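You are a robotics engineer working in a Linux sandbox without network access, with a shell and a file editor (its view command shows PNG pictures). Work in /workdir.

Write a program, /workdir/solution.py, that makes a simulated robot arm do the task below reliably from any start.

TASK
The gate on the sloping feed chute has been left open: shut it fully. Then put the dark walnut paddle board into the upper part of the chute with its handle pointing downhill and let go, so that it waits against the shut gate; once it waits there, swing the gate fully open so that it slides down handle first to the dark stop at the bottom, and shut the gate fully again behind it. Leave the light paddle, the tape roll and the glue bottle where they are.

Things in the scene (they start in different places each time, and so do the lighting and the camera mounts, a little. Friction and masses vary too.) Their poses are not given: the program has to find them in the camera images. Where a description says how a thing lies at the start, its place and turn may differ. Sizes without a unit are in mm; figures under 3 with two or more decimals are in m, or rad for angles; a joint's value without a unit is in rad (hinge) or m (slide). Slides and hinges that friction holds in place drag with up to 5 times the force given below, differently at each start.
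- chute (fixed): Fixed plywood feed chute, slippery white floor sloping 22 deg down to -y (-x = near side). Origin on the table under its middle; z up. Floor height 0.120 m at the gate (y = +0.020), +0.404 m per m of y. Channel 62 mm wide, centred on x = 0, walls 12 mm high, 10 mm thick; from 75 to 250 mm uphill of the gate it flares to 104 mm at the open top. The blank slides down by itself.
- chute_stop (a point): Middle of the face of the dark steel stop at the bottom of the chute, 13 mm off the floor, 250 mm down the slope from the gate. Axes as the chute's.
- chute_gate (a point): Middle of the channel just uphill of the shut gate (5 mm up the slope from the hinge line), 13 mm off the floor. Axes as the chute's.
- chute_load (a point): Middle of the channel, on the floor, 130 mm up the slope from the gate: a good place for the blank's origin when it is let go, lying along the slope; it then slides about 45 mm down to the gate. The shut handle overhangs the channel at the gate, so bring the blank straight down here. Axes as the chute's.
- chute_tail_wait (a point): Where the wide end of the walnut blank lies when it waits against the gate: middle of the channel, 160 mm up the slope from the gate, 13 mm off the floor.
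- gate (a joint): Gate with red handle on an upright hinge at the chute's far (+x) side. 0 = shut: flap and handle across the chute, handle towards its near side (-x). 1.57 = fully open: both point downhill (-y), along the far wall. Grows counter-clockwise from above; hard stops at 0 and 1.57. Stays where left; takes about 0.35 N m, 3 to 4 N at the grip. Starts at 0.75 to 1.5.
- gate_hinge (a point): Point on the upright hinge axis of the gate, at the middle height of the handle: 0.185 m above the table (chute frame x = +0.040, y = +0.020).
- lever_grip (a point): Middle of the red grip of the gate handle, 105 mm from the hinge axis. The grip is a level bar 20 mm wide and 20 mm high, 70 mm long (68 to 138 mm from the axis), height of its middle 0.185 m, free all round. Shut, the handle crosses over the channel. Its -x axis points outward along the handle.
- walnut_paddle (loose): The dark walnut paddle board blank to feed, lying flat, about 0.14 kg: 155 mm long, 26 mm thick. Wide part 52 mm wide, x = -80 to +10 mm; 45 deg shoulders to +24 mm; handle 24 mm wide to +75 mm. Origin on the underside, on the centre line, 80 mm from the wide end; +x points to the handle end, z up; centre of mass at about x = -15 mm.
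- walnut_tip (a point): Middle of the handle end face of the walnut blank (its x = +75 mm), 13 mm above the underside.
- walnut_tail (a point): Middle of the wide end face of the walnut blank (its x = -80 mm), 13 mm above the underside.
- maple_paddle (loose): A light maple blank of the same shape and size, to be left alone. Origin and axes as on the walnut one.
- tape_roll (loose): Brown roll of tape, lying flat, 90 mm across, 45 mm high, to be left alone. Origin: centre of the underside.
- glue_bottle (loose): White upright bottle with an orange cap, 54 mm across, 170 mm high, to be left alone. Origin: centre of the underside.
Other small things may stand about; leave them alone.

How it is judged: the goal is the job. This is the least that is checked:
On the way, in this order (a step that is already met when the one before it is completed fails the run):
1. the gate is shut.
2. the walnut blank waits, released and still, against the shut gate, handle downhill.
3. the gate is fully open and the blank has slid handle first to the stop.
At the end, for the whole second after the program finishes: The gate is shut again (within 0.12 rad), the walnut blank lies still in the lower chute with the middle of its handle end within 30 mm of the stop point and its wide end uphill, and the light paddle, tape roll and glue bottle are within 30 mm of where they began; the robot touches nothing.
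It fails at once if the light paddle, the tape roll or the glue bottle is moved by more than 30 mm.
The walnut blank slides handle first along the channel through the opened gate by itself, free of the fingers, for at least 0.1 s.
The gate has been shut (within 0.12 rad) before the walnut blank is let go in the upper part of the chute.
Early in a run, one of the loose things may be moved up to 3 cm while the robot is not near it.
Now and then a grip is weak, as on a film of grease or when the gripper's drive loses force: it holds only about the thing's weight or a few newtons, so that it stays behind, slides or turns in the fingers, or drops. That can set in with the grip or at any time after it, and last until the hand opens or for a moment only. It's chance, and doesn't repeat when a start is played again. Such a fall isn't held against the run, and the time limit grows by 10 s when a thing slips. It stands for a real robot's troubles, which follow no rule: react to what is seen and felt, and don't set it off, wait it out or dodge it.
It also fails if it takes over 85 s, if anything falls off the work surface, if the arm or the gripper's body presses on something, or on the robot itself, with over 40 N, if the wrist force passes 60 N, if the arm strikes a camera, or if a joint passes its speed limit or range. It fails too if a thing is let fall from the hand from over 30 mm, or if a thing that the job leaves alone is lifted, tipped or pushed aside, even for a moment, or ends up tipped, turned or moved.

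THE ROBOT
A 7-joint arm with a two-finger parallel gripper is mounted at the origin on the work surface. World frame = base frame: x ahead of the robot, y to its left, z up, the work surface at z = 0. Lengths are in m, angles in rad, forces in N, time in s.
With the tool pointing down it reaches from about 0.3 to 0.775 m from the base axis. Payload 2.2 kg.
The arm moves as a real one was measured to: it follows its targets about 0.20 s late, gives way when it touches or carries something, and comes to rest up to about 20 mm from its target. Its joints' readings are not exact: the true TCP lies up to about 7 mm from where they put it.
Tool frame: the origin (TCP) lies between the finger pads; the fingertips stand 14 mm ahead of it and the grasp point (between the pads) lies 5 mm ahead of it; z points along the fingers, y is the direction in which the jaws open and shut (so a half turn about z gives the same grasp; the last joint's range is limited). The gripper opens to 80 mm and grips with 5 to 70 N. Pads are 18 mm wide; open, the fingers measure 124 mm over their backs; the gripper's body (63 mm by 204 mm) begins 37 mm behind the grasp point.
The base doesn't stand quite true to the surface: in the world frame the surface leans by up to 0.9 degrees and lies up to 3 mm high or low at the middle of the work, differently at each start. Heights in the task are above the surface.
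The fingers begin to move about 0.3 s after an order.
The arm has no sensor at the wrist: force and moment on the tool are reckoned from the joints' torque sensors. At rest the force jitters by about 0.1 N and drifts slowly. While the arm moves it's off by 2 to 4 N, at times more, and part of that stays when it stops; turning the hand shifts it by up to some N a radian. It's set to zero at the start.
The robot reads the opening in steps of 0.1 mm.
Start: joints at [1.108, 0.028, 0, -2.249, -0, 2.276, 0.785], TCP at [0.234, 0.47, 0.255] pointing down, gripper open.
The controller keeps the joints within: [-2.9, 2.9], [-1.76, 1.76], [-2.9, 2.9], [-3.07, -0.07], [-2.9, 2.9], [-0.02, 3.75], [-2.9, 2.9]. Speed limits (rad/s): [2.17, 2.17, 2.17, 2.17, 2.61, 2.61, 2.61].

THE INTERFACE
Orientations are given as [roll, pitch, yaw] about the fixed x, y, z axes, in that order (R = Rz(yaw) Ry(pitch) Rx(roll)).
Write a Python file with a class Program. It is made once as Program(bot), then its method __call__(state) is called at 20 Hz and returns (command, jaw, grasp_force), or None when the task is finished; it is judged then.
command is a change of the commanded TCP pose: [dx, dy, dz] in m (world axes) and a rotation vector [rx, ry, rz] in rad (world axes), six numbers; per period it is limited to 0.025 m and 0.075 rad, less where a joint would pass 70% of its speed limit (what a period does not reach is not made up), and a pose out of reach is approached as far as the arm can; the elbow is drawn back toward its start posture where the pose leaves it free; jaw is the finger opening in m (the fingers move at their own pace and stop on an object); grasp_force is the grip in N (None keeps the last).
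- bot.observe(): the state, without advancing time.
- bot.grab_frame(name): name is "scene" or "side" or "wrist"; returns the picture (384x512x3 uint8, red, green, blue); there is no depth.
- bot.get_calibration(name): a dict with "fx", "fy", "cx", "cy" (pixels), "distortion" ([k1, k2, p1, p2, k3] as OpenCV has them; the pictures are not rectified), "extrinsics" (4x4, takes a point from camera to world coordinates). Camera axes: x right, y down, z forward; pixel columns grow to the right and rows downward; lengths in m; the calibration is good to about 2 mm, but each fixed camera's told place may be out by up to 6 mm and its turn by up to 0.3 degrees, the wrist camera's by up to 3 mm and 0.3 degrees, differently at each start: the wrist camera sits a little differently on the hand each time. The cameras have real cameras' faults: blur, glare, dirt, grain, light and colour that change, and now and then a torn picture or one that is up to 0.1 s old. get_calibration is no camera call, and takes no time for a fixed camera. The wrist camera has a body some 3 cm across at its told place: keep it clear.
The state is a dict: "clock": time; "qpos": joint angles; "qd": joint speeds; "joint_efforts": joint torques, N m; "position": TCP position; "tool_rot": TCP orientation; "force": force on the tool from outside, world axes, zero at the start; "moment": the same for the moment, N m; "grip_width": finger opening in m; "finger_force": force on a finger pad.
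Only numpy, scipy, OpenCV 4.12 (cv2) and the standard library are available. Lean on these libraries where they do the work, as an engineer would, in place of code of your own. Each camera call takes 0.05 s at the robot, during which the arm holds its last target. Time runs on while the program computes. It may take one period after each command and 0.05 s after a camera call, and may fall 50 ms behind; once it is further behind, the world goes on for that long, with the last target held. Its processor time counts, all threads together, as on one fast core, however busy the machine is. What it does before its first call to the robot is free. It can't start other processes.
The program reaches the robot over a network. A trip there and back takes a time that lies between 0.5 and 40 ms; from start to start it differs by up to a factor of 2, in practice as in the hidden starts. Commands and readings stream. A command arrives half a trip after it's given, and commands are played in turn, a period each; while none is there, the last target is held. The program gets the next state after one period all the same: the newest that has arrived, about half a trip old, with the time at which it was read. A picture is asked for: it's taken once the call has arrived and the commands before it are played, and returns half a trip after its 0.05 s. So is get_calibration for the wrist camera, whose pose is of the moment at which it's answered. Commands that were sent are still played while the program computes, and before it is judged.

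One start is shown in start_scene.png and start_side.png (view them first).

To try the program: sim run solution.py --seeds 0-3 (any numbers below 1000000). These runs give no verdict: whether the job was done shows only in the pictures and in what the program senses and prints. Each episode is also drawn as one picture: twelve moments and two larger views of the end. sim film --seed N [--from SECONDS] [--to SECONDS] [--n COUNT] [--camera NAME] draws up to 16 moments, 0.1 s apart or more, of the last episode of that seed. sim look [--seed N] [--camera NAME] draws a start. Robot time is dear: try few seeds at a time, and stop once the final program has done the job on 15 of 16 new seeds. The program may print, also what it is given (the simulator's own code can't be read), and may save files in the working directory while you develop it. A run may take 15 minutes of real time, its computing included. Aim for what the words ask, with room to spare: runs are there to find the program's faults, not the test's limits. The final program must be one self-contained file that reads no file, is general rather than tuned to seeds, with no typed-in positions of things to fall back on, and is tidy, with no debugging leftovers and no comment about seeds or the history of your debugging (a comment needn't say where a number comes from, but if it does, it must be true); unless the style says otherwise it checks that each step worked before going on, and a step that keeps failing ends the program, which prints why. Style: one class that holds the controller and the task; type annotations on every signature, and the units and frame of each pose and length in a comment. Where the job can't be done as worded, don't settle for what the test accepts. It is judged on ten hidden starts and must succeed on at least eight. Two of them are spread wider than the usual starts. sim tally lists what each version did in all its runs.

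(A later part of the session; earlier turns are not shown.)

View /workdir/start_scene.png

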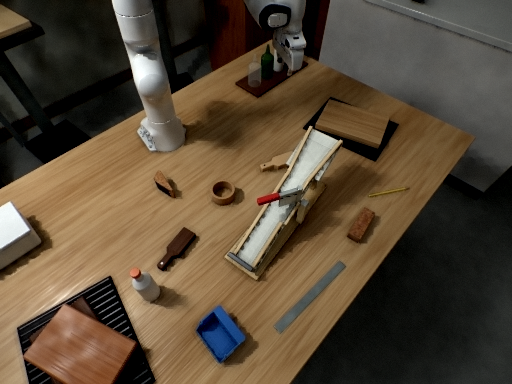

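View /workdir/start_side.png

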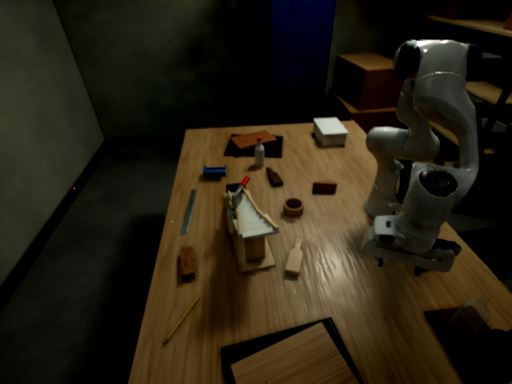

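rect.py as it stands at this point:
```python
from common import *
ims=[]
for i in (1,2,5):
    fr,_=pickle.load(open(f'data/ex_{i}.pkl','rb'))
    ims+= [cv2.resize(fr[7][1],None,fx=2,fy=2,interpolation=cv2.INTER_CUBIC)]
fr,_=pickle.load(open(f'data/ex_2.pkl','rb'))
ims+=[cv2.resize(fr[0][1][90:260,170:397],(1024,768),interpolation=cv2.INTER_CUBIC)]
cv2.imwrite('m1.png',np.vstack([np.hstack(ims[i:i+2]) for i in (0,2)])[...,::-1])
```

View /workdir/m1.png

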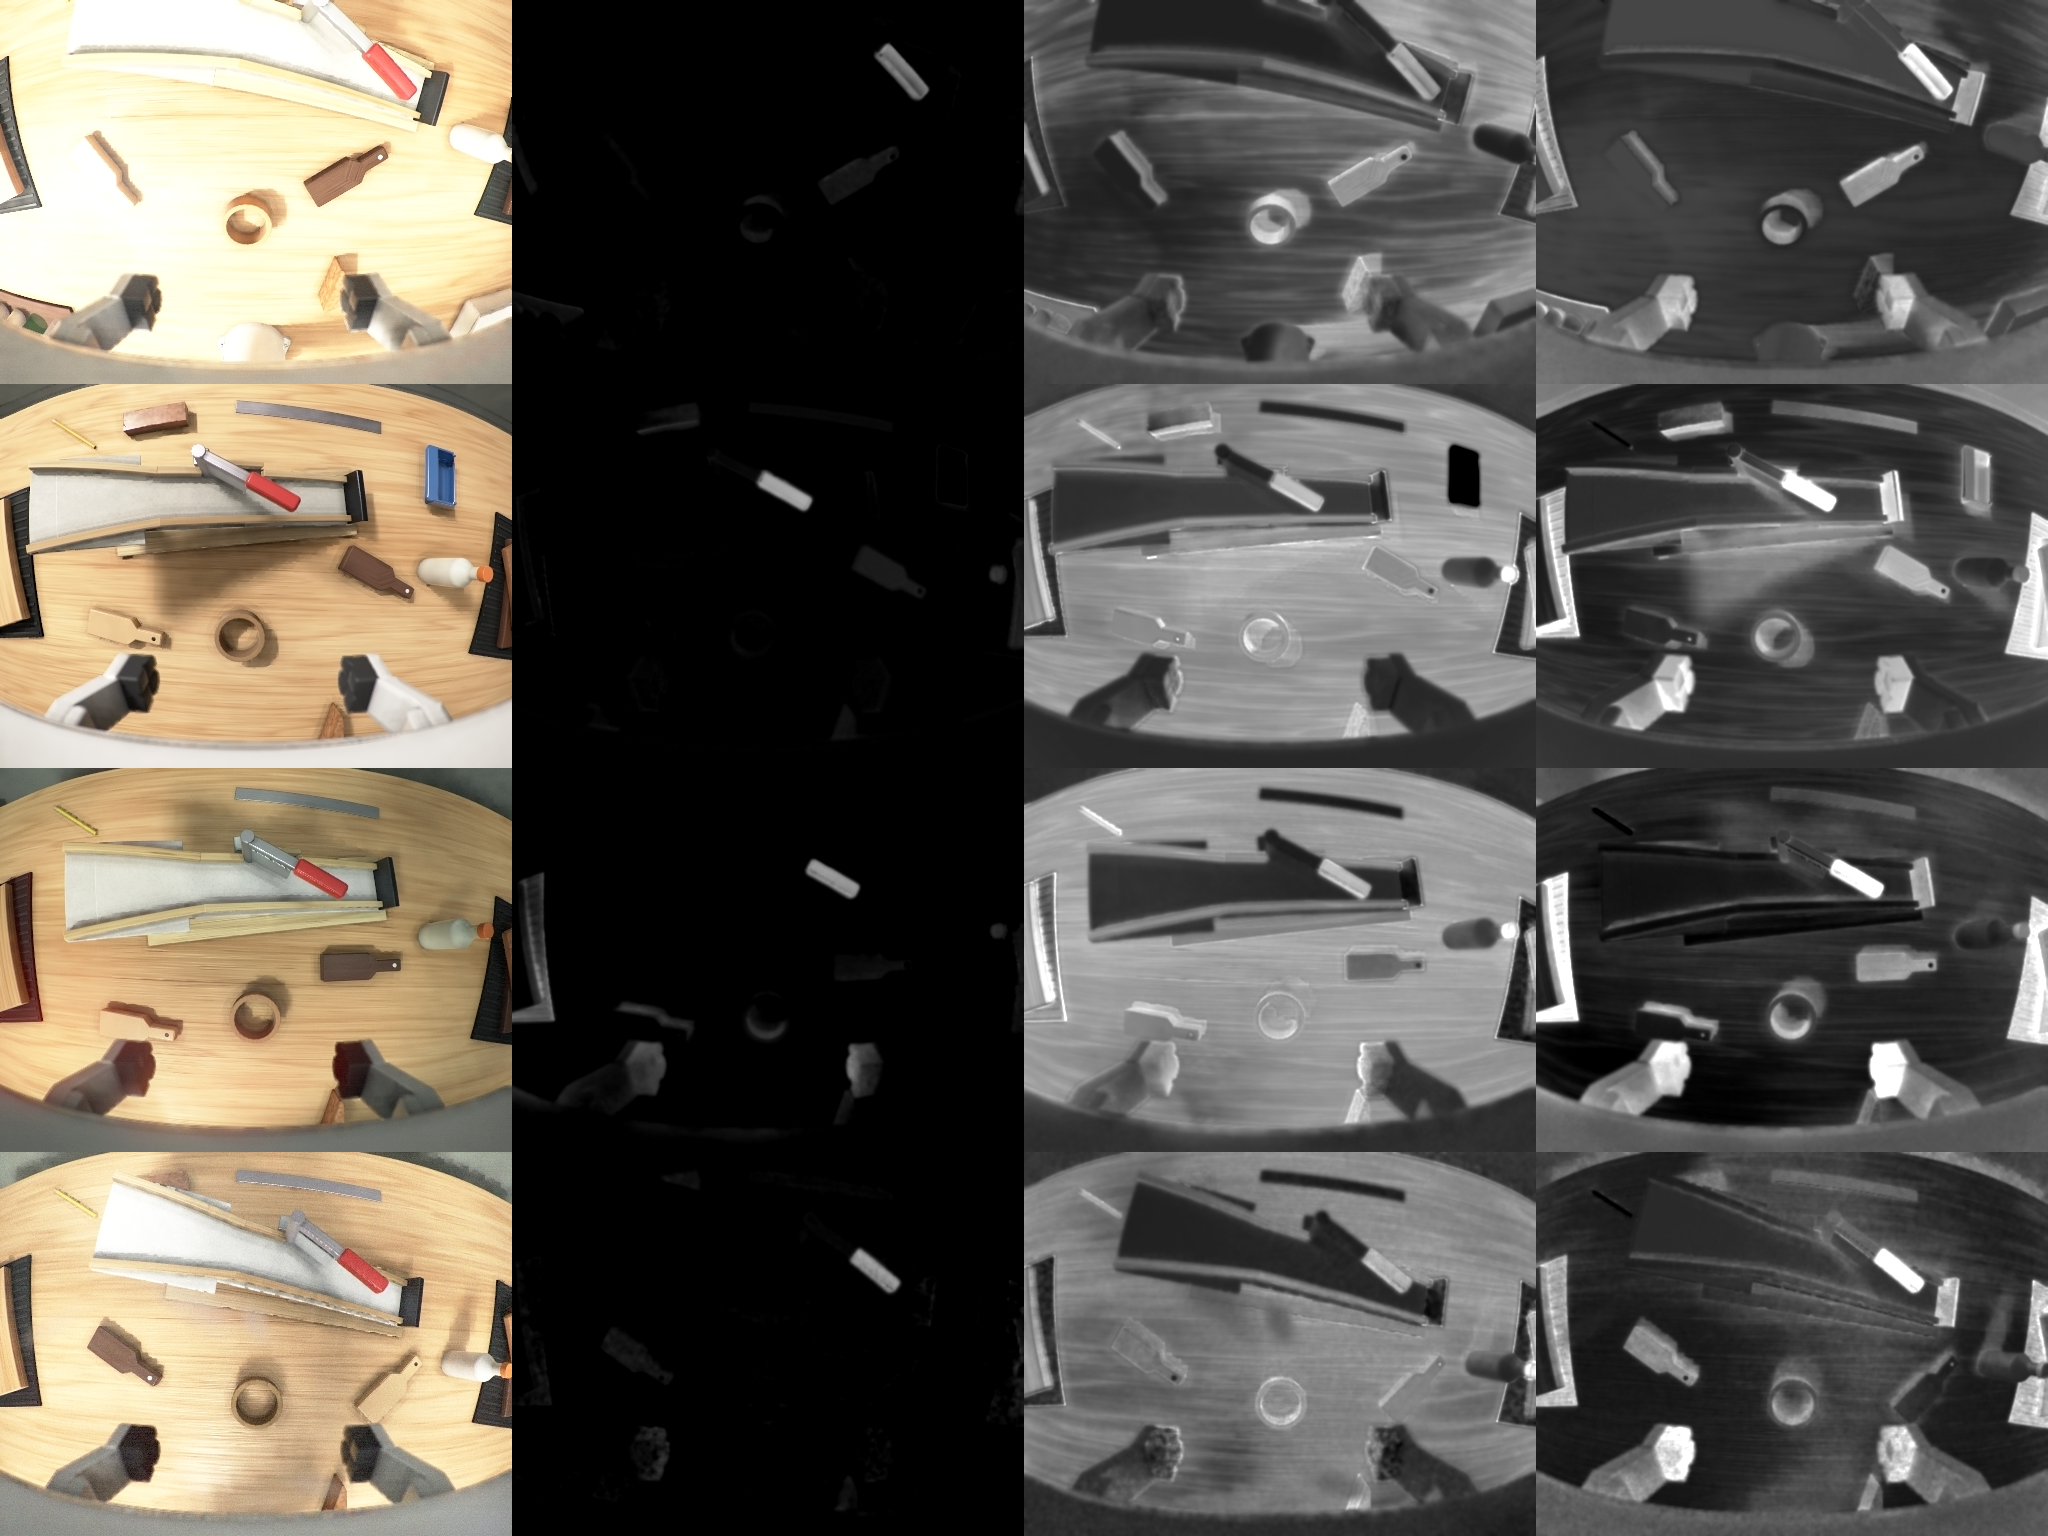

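```bash
cd /workdir; cat > part_head.py <<'E'
"""Shut the chute's gate, load the walnut blank, let it through and shut the gate again.

Everything is located with the wrist camera, by fitting the known shapes to colour edges.

Units: m, rad, N, s; px in pictures. A "pose" is [x, y, z, roll, pitch, yaw], a "frame" is the
same as a 4x4 matrix; both are in the world frame unless a comment names another. Frames:
  chute: origin on the table under the chute's middle, y uphill, z up.
  slope: origin on the floor, mid-channel at the gate; x as the chute's, y up the slope,
         z normal to the floor.
  lever: origin on the hinge axis at handle height, x outward along the handle, z up.
  blank: origin on the underside, x towards the handle end, z up.
  tool:  origin at the TCP, z along the fingers, y across the jaws, camera on the +x side.
"""
from __future__ import annotations

from collections import deque
from typing import Any, Callable, Generator

import cv2
import numpy as np
from scipy.optimize import least_squares
from scipy.spatial.transform import Rotation

Array = np.ndarray
Shot = dict[str, Any]  # a wrist picture: its calibration and colour features
Part = tuple[Callable[[Array], Array], Array, str]  # parameters -> frame, edges, feature
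Steps = Generator[None, None, Any]  # yields once per control period

PERIOD = 0.05  # s

# Chute and gate (m, rad).
INCLINE = np.radians(22.0)
GATE_ON_FLOOR = (0.0, 0.020, 0.120)  # chute frame: origin of the slope frame
HINGE = (0.040, 0.020, 0.185)  # chute frame
GATE_OPEN = 1.57
GRIP_RADIUS = 0.103  # hinge axis to the middle of the red grip
GRIP_WIDTH = 0.020
GRIP_OUTLINE = ((0.068, -0.01), (0.138, -0.01), (0.138, 0.01), (0.068, 0.01))  # lever frame
WALL_HEIGHT = 0.012
STOP_Y = -0.250  # slope frame: face of the stop
LOAD_Y = 0.130  # slope frame: the blank's origin when it is let go

# Walnut blank (m, blank frame).
BLANK_OUTLINE = ((-0.080, -0.026), (0.010, -0.026), (0.024, -0.012), (0.075, -0.012),
                 (0.075, 0.012), (0.024, 0.012), (0.010, 0.026), (-0.080, 0.026))
BLANK_THICKNESS = 0.026
BLANK_WIDTH = 0.052
BLANK_TIP_X = 0.075
BLANK_MASS_X = -0.015

FINGERTIP = 0.014  # m, tool frame: z of the fingertips
JAW_OPEN = 0.080  # m


def frame_of(pose: Array | tuple[float, ...]) -> Array:
    """The 4x4 matrix of a pose."""
    frame = np.eye(4)
    frame[:3, :3] = Rotation.from_euler("xyz", pose[3:6]).as_matrix()
    frame[:3, 3] = pose[:3]
    return frame


def pose_of(frame: Array) -> Array:
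    """The pose of a 4x4 matrix."""
    return np.r_[frame[:3, 3], Rotation.from_matrix(frame[:3, :3]).as_euler("xyz")]


def apply(frame: Array, points: Array | tuple[Any, ...]) -> Array:
    """Take points (m) from a frame to its parent."""
    return np.asarray(points) @ frame[:3, :3].T + frame[:3, 3]


def wrap(angle: float | Array, middle: float = 0.0) -> float | Array:
    """The same angle within half a turn of `middle` (rad)."""
    return (angle - middle + np.pi) % (2 * np.pi) + middle - np.pi


def slope_frame(chute: Array) -> Array:
    """World frame of the slope, from the chute's pose."""
    return frame_of(chute) @ frame_of((*GATE_ON_FLOOR, INCLINE, 0.0, 0.0))


def lever_frame(chute: Array, gate: float) -> Array:
    """World frame of the lever, from the chute's pose and the gate's angle (rad)."""
    return frame_of(chute) @ frame_of((*HINGE, 0.0, 0.0, np.pi + gate))


def side_edges(line: tuple[Any, ...], low: float, high: float, step: float) -> Array:
    """Sample, every `step` m, the top and bottom edges of upright faces standing on a line.

    The solid lies left of the line (x, y in m), from height `low` to `high` (m).
    Each row holds a point, the edge's direction and the normals of its two faces.
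    """
    rows = []
    for start, end in zip(np.array(line[:-1]), np.array(line[1:])):
        length = np.linalg.norm(end - start)
        dx, dy = (end - start) / length
        count = max(2, round(length / step))
        for share in (np.arange(count) + 0.75) / (count + 0.5):
            for z, cap in ((low, -1.0), (high, 1.0)):
                rows.append([(*(start + share * (end - start)), z), (dx, dy, 0.0),
                             (dy, -dx, 0.0), (0.0, 0.0, cap)])
    return np.array(rows)


def prism_edges(outline: tuple[Any, ...], low: float, high: float, step: float) -> Array:
    """Edge samples, as in side_edges, of a prism on a counter-clockwise outline (m)."""
    corners = np.c_[np.array(outline), np.zeros(len(outline))]
    normals = np.cross(np.roll(corners, -1, axis=0) - corners, (0.0, 0.0, 1.0))
    normals /= np.linalg.norm(normals, axis=1, keepdims=True)
    upright = [[(*corner[:2], z), (0.0, 0.0, 1.0), before, after]
               for corner, before, after in zip(corners, np.roll(normals, 1, axis=0), normals)
               if np.cross(before, after)[2] > 0
               for z in np.arange(low + step, high - step / 2, step)]
    return np.concatenate([side_edges((*outline, outline[0]), low, high, step), upright])


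# Slope frame: the walls' inner faces (the far one gives way to the flap below the gate),
# the floor's upper end and the stop's face.
WALL_EDGES = np.concatenate([
    side_edges(((-0.031, -0.24), (-0.031, 0.075), (-0.052, 0.25)), 0.0, WALL_HEIGHT, 0.008),
    side_edges(((0.052, 0.25), (0.031, 0.075), (0.031, 0.02)), 0.0, WALL_HEIGHT, 0.008),
    side_edges(((0.031, -0.10), (0.031, -0.24)), 0.0, WALL_HEIGHT, 0.008),
    side_edges(((-0.045, 0.25), (0.045, 0.25)), 0.0, 0.0, 0.008)])
STOP_EDGES = side_edges(((0.026, STOP_Y), (-0.026, STOP_Y)), 0.0, 0.03, 0.005)
GRIP_EDGES = prism_edges(GRIP_OUTLINE, -0.01, 0.01, 0.005)  # lever frame
BLANK_EDGES = prism_edges(BLANK_OUTLINE, 0.0, BLANK_THICKNESS, 0.005)  # blank frame


def project(shot: Shot, points: Array) -> Array:
    """Pixels of world points (m); points outside the lens's field land off the picture."""
    local = apply(shot["from_world"], points.reshape(-1, 3))
    local[:, 2] = np.maximum(local[:, 2], np.hypot(local[:, 0], local[:, 1]) / 2.5 + 1e-6)
    pixels = cv2.projectPoints(local, np.zeros(3), np.zeros(3), shot["lens"], shot["warp"])[0]
    return pixels.reshape(*points.shape[:-1], 2)


def back_project(shot: Shot, pixels: Array, height: float) -> Array:
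    """World points (m) at which the pixels' rays meet the level plane z = height."""
    rays = cv2.undistortPointsIter(
        np.asarray(pixels, float).reshape(-1, 1, 2), shot["lens"], shot["warp"], None, None,
        (cv2.TERM_CRITERIA_COUNT, 30, 0.0)).reshape(-1, 2)
    rays = np.c_[rays, np.ones(len(rays))] @ shot["from_world"][:3, :3]
    return shot["eye"] + rays * (height - shot["eye"][2]) / rays[:, 2:]


def sample(shot: Shot, feature: str, pixels: Array) -> Array:
    """A feature at a 2-D array of pixels; NaN off the picture and behind the gripper."""
    return cv2.remap(shot[feature], pixels.astype(np.float32), None, cv2.INTER_LINEAR,
                     borderMode=cv2.BORDER_CONSTANT, borderValue=np.nan)


def make_shot(picture: Array, calibration: dict[str, Any], tool: Array, jaw: float) -> Shot:
    """Colour features of a wrist picture taken with the tool frame and jaw opening (m) given."""
    c = calibration
    shot = {"lens": np.array([[c["fx"], 0, c["cx"]], [0, c["fy"], c["cy"]], [0, 0, 1.0]]),
            "warp": np.asarray(c["distortion"], float),
            "from_world": np.linalg.inv(c["extrinsics"]),
            "eye": np.asarray(c["extrinsics"])[:3, 3]}
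    smooth = cv2.GaussianBlur(picture.astype(np.float32), (0, 0), 0.8)
    r, g, b = cv2.split(smooth)
    log_r, log_g, log_b = cv2.split(np.log(smooth + 12))
    features = {"red": 1.5 * (r - g - np.maximum(g - b, 0)) / (r + g + b + 150),  # the grip
                "wood": (log_r + log_g) / 2 - log_b,  # plywood against the white floor
                "dark": log_r + log_b - 2.6 * log_g}  # walnut and steel, more than shadows
    # Tool frame (m): hulls round the two fingers and the gripper's body, with a margin.
    hulls = [[(x * half_x, side * (jaw / 2 + y), z) for x in (-1, 1) for y in (-0.004, back)
              for half_x, back, z in ((0.013, back, FINGERTIP + 0.003), (0.016, back, -0.035))]
             for side in (-1, 1) for back in (0.019,)]
    hidden = np.zeros(r.shape, np.uint8)
    for side in (-1, 1):
        finger = [(x, side * (jaw / 2 + y), z) for x in (-0.014, 0.014)
                  for y, z in ((-0.004, 0.017), (0.018, 0.017), (-0.004, -0.035), (0.032, -0.035))]
        cv2.fillConvexPoly(hidden, cv2.convexHull(
            np.int32(project(shot, apply(tool, finger)))), 1)
    rim = project(shot, apply(tool, [(0.024, y, -0.032) for y in np.linspace(-0.11, 0.11, 23)]))
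    cv2.fillPoly(hidden, [np.int32([*rim, (rim[-1, 0], len(r)), (rim[0, 0], len(r))])], 1)
    return shot | {name: np.where(hidden, np.float32(np.nan), feature)
                   for name, feature in features.items()}


def match_edges(shot: Shot, frame: Array, edges: Array, feature: str,
                reach: int) -> tuple[Array, Array, Array, int]:
    """Look within `reach` px of a solid's outline for the place where the feature falls off.

    Returns the matched points (m, the solid's frame), their pixels, the outline's normals in the
    picture, and how many outline points were in view.
    """
    to_eye = apply(np.linalg.inv(frame), shot["eye"]) - edges[:, 0]
    facing = np.einsum("nij,nj->ni", edges[:, 2:], to_eye) > 0
    point, along, first, second = edges[facing[:, 0] != facing[:, 1]].transpose(1, 0, 2)
    pixel, ahead, outside = project(shot, apply(frame, np.array(
        [point, point + 1e-3 * along, point + 1e-3 * (first + second)])))
    normal = (ahead - pixel) @ np.array([[0.0, 1.0], [-1.0, 0.0]])
    normal /= np.linalg.norm(normal, axis=1, keepdims=True) + 1e-9
    normal *= np.sign(np.sum(normal * (outside - pixel), axis=1, keepdims=True))
    offsets = np.arange(-reach - 2.0, reach + 2.1, 0.5)
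    profile = sample(shot, feature, pixel[:, None] + offsets[:, None] * normal[:, None])
    in_view = np.isfinite(profile).all(axis=1)
    fall = np.nan_to_num(profile[:, :-6] - profile[:, 6:])
    best = 1 + np.argmax((fall * np.exp(-0.5 * (offsets[3:-3] / reach) ** 2))[:, 1:-1], axis=1)
    near = np.exp(-0.5 * ((np.arange(fall.shape[1]) - best[:, None]) / 3.0) ** 2)
    peak = fall[np.arange(len(fall)), best]
    weight = near * np.maximum(fall - 0.6 * peak[:, None], 0) + 1e-12
    shift = weight @ offsets[3:-3] / weight.sum(axis=1)
    found = in_view & (peak > 0.05)
    return point[found], (pixel + shift[:, None] * normal)[found], normal[found], in_view.sum()


def fit(shot: Shot, parts: list[Part], guess: Array, spread: Array,
        reaches: tuple[int, ...]) -> tuple[Array, list[float]]:
    """Fit parameters, known to about `spread` round `guess`, to the parts' outlines.

    Returns them, and for each part the share of its outline in view that was found in place.
    """
    def misses(scaled: Array) -> list[Array]:
        """Each part's distances (px) from its matched edges."""
        return [np.sum((project(shot, apply(place(guess + spread * scaled), point)) - pixel)
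                       * normal, axis=1) if len(point) else np.zeros(0)
                for (place, _, _), (point, pixel, normal, _) in zip(parts, matches)]

    def residuals(scaled: Array) -> Array:
        """Outlier-proof edge distances, followed by the pull of the guess."""
        miss = np.concatenate(misses(scaled)) / softness
        return np.r_[0.5 * softness * np.sign(miss) * np.sqrt(np.log1p(miss ** 2)), scaled]

    scaled = np.zeros(len(guess))
    for reach in reaches:
        matches = [match_edges(shot, place(guess + spread * scaled), edges, feature, reach)
                   for place, edges, feature in parts]
        softness = reach / 3.0  # px
        scaled = least_squares(residuals, scaled, method="lm", ftol=1e-3, diff_step=None,
                               max_nfev=6 * len(guess)).x
    shares = [float(np.sum(np.abs(miss) < 2.0) / max(match[3], len(edges) / 8))
              for miss, match, (_, edges, _) in zip(misses(scaled), matches, parts)]
    return guess + spread * scaled, shares


def fit_chute(shot: Shot, chute: Array, gate: float,
              spread: Array) -> tuple[Array, float, float]:
    """Refine the chute's pose and the gate's angle; also returns the fit's quality (0 to 1)."""
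    parts = [(slope_frame, WALL_EDGES, "wood"), (slope_frame, STOP_EDGES, "dark"),
             (lambda p: lever_frame(p, p[6]), GRIP_EDGES, "red")]
    fitted, (walls, _, grip) = fit(shot, parts, np.r_[chute, gate], spread, (10, 6, 4, 3))
    return fitted[:6], fitted[6], min(walls, grip)


def red_bars(shot: Shot) -> list[tuple[Array, float]]:
    """Middle (world x, y in m) and heading (rad) of each red blob that could be the grip."""
    red = np.nan_to_num(shot["red"])
    mask = np.uint8(red > max(0.12, 0.5 * cv2.blur(red, (7, 7)).max()))
    bars = []
    for contour in cv2.findContours(mask, cv2.RETR_EXTERNAL, cv2.CHAIN_APPROX_NONE)[0]:
        if len(contour) > 30:
            outline = np.float32(1000 * back_project(shot, contour, HINGE[2])[:, :2])  # mm
            middle, (length, width), degrees = cv2.minAreaRect(outline)
            if 45 < max(length, width) < 105 and 12 < min(length, width) < 45:
                bars.append((np.array(middle) / 1000,
                             np.radians(degrees + (90 if width > length else 0))))
    return bars


def find_chute(shot: Shot) -> tuple[Array, float, float]:
    """The chute's pose, the gate's angle and the fit's quality, with no earlier knowledge.

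    The red grip gives the hinge; the chute is turned about it until floor and walls line up.
    """
    along = np.linspace(-0.23, 0.23, 40)  # m, slope frame
    half = np.interp(along, (0.075, 0.25), (0.031, 0.052))
    lanes = np.array([np.c_[side * (half + out), along, np.full_like(along, z)]
                      for out, z in ((0.005, WALL_HEIGHT), (-0.012, 0.0)) for side in (-1, 1)])
    guesses = []
    for middle, heading in red_bars(shot):
        for outward in (heading, heading + np.pi):
            hinge = middle - GRIP_RADIUS * np.array([np.cos(outward), np.sin(outward)])
            for gate in np.arange(-0.12, GATE_OPEN + 0.13, 0.03):
                chute = np.array([0, 0, 0, 0, 0, wrap(outward - np.pi - gate)])
                chute[:2] = hinge - apply(frame_of(chute), HINGE)[:2]
                wood = sample(shot, "wood", project(shot, apply(slope_frame(chute), lanes)))
                contrast = np.nan_to_num(wood[:2].mean(axis=0) - wood[2:].max(axis=0))
                guesses.append((contrast.mean(), chute, gate))
    guesses.sort(key=lambda guess: -guess[0])
    best = (np.zeros(6), 0.0, 0.0)
    for _, chute, gate in guesses[:3]:
        spread = np.array([0.015, 0.015, 0.005, 0.01, 0.01, 0.08, 0.1])
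        best = max(best, fit_chute(shot, chute, gate, spread), key=lambda result: result[2])
        if best[2] > 0.75:
            break
    return best


def top_view(shot: Shot, feature: str, plane: Array, half_size: tuple[float, float],
             cell: float) -> tuple[Array, Array]:
    """A feature resampled on a frame's xy plane, and each cell's place (m) in that frame."""
    x, y = np.meshgrid(*(np.arange(-half, half, cell) for half in half_size))
    cells = np.dstack([x, y, np.zeros_like(x)])
    return sample(shot, feature, project(shot, apply(plane, cells))), cells


def fit_blank(shot: Shot, guess: Array, spread: Array,
              reaches: tuple[int, ...]) -> tuple[Array, float]:
    """Refine the walnut blank's frame; `spread` is a pose in the blank frame.

    Also returns the fit's quality (0 to 1), which is 0 for a thing too light to be walnut.
    """
    step, (share,) = fit(shot, [(lambda p: guess @ frame_of(p), BLANK_EDGES, "dark")],
                         np.zeros(6), spread, reaches)
    blank = guess @ frame_of(step)
    spine = np.c_[np.linspace(-0.07, 0.05, 25), np.zeros(25), np.full(25, BLANK_THICKNESS / 2)]
    dark = sample(shot, "dark", project(shot, apply(blank, spine[None])))
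    darker = np.sum(dark > np.nanmedian(shot["dark"][::8, ::8]) + 0.2)
    return blank, share if darker > 0.6 * max(np.isfinite(dark).sum(), 8) else 0.0


def find_blank(shot: Shot, support: Array, half_size: tuple[float, float]) -> tuple[Array, float]:
    """Frame and fit quality of the walnut blank lying flat on a frame's xy plane.

    `half_size` (m, that frame) bounds the search.
    """
    cell = 0.005  # m
    plane = support @ frame_of((0, 0, BLANK_THICKNESS / 2, 0, 0, 0))
    dark, cells = top_view(shot, "dark", plane, half_size, cell)
    dark = np.clip(np.nan_to_num(dark - np.nanmedian(shot["dark"][::8, ::8])), 0.0, 0.6)
    yaws = np.radians(np.arange(0, 360, 10))
    scores = []
    for yaw in yaws:
        corners = apply(frame_of((0, 0, 0, 0, 0, yaw)), np.c_[BLANK_OUTLINE, np.zeros(8)])
        inside = cv2.fillPoly(np.zeros((45, 45), np.uint8),
                              [np.int32(16 * (corners[:, :2] / cell + 22))], 1, shift=4)
        ring = cv2.dilate(inside, cv2.getStructuringElement(cv2.MORPH_ELLIPSE, (9, 9))) - inside
        scores.append(cv2.filter2D(dark, -1, inside / inside.sum() - ring / ring.sum()))
    scores = np.array(scores)
    best = (np.eye(4), 0.0)
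    for _ in range(4):
        turn, row, column = np.unravel_index(scores.argmax(), scores.shape)
        if scores[turn, row, column] < 0.08 or best[1] > 0.8:
            break
        guess = support @ frame_of((*cells[row, column], 0, 0, yaws[turn]))
        spread = np.array([0.015, 0.015, 0.003, 0.01, 0.01, 0.15])
        best = max(best, fit_blank(shot, guess, spread, (8, 5, 3)), key=lambda result: result[1])
        same_way = np.abs(wrap(yaws - yaws[turn])) < np.pi / 2
        scores[same_way, max(row - 10, 0):row + 11, max(column - 10, 0):column + 11] = 0
    return best
E
python3 - <<'E'
s=open('/workdir/part_head.py').read()
a=s.index("    hulls = [[");b=s.index("    hidden = np.zeros")
open('/workdir/part_head.py','w').write(s[:a]+s[b:])
E
cat > vtest.py <<'E'
import sys,time,pickle
from part_head import *
cv2.setNumThreads(1)
np.set_printoptions(precision=4,suppress=True,linewidth=160)
def draw(im,shot,frame,edges,col,S=2):
    to_eye = apply(np.linalg.inv(frame), shot["eye"]) - edges[:, 0]
    facing = np.einsum("nij,nj->ni", edges[:, 2:], to_eye) > 0
    for p in project(shot,apply(frame,edges[facing[:,0]!=facing[:,1],0])): cv2.circle(im,tuple(np.int32((p*S+(S-1)/2)*4)),4,col,-1,shift=2)
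if __name__=='__main__':
  out=[]
  for i in range(0,7):
    fr,_=pickle.load(open(f'data/ex_{i}.pkl','rb'))
    for k in ((3,7) if i else (5,9)):
        n,im,c,st=fr[k]; t=time.process_time()
        shot=make_shot(im,c,frame_of(np.r_[st['position'],st['tool_rot']]),st['grip_width']); t1=time.process_time()
        ch,g,q=find_chute(shot); t2=time.process_time()
        b,qb=find_blank(shot,frame_of((.52,0,0,0,0,0)),(.33,.55)); t3=time.process_time()
        print(i,ch,round(g,3),round(q,2),'|',pose_of(b),round(qb,2),np.diff([t,t1,t2,t3]).round(2), apply(np.linalg.inv(frame_of(ch)),apply(b,(-.015,0,0))))
        v=im.copy(); v[np.isnan(shot['red'])]//=2; v=cv2.resize(v,None,fx=2,fy=2,interpolation=cv2.INTER_CUBIC)
        draw(v,shot,slope_frame(ch),WALL_EDGES,(0,0,255));draw(v,shot,slope_frame(ch),STOP_EDGES,(0,255,0));draw(v,shot,lever_frame(ch,g),GRIP_EDGES,(0,255,255));draw(v,shot,b,BLANK_EDGES,(0,255,0))
        out.append(v)
  cv2.imwrite('m1.png',np.vstack([np.hstack([out[2],out[3]]),np.hstack([out[5],out[11]])])[...,::-1])
E
python3 vtest.py
```

View /workdir/m1.png

```text
0 [ 0.6375 -0.0746 -0.0052  0.0021 -0.0014 -0.3848] 1.311 0.25 | [ 0.4554 -0.1765 -0.0014 -0.0011 -0.0005 -1.0102] 1.0 [0.01 0.17 0.1 ] [-0.1427 -0.154   0.0043]
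0 [0. 0. 0. 0. 0. 0.] 0.0 0.0 | [ 0.4559 -0.1748 -0.0005 -0.0009 -0.     -1.002 ] 1.0 [0.01 0.   0.09] [ 0.4479 -0.1622 -0.0005]
1 [ 0.6495  0.0418  0.0042  0.0012 -0.0032  0.1113] 0.971 0.62 | [ 0.5313 -0.2453 -0.0018  0.0014  0.0012 -2.048 ] 0.99 [0.   0.15 0.09] [-0.1411 -0.2597 -0.0052]
1 [ 0.6492  0.0406  0.0003 -0.0062 -0.0041  0.1156] 0.961 0.62 | [ 0.5302 -0.2473 -0.0028  0.002   0.0025 -2.0402] 0.95 [0.   0.16 0.1 ] [-0.1432 -0.2597 -0.0042]
2 [0.5431 0.0652 0.0008 0.0003 0.0003 0.0817] 0.878 0.95 | [ 0.4539 -0.2942 -0.0022  0.0008  0.0012 -2.6719] 0.98 [0.   0.06 0.09] [-0.1043 -0.3452 -0.003 ]
2 [ 0.5399  0.0616 -0.006   0.0021 -0.0024  0.0877] 0.827 0.61 | [ 0.525  -0.1861 -0.0015 -0.0001 -0.0009 -3.1039] 0.63 [0.   0.16 0.14] [-0.0216 -0.2462  0.005 ]
3 [ 0.6539  0.0276  0.0027 -0.0061  0.0058  0.0404] 1.218 0.62 | [ 0.5257 -0.5624  0.001  -0.0007  0.0007 -0.0705] 0.88 [0.   0.15 0.09] [-0.1669 -0.5827 -0.0062]
3 [ 0.6535  0.0241 -0.0031 -0.009   0.0006  0.0443] 1.214 0.52 | [ 0.472   0.4887 -0.0001 -0.0003 -0.0002  0.0037] 0.95 [0.   0.17 0.11] [-0.1757  0.4728  0.0072]
4 [ 0.6476 -0.0179  0.0019 -0.0084  0.0062  0.1239] 0.956 0.52 | [ 0.5218 -0.2094 -0.0006 -0.0008  0.0013 -1.5354] 1.0 [0.   0.17 0.09] [-0.1471 -0.1595 -0.0047]
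4 [ 0.648  -0.0214 -0.0044 -0.0156 -0.0015  0.1275] 0.955 0.48 | [ 0.5424 -0.2222 -0.0033 -0.0029  0.0014 -1.5264] 0.91 [0.   0.17 0.09] [-0.1291 -0.1707 -0.0014]
5 [ 0.6242 -0.049   0.002   0.0053  0.0014 -0.2507] 0.798 0.5 | [ 0.4478  0.2978 -0.0015 -0.0001 -0.0012 -2.3646] 1.0 [0.   0.14 0.1 ] [-0.2492  0.305  -0.0055]
5 [ 0.6228 -0.0475  0.0019  0.0055 -0.0004 -0.2443] 0.8 0.45 | [ 0.475   0.4959  0.001  -0.0003 -0.0004  0.1023] 0.92 [0.01 0.15 0.1 ] [-0.2889  0.4865 -0.0034]
6 [ 0.6456 -0.0672  0.0067 -0.0054  0.0007 -0.1523] 1.099 0.48 | [ 0.4992  0.24   -0.001   0.0001 -0.001  -2.1323] 0.99 [0.01 0.15 0.1 ] [-0.1853  0.2952 -0.0062]
6 [ 0.6446 -0.0743 -0.0039  0.0004 -0.0042 -0.1506] 1.081 0.57 | [ 0.4689  0.4995  0.0009 -0.0002 -0.0001  0.0935] 0.89 [0.   0.15 0.09] [-0.2743  0.5373  0.0058]
```

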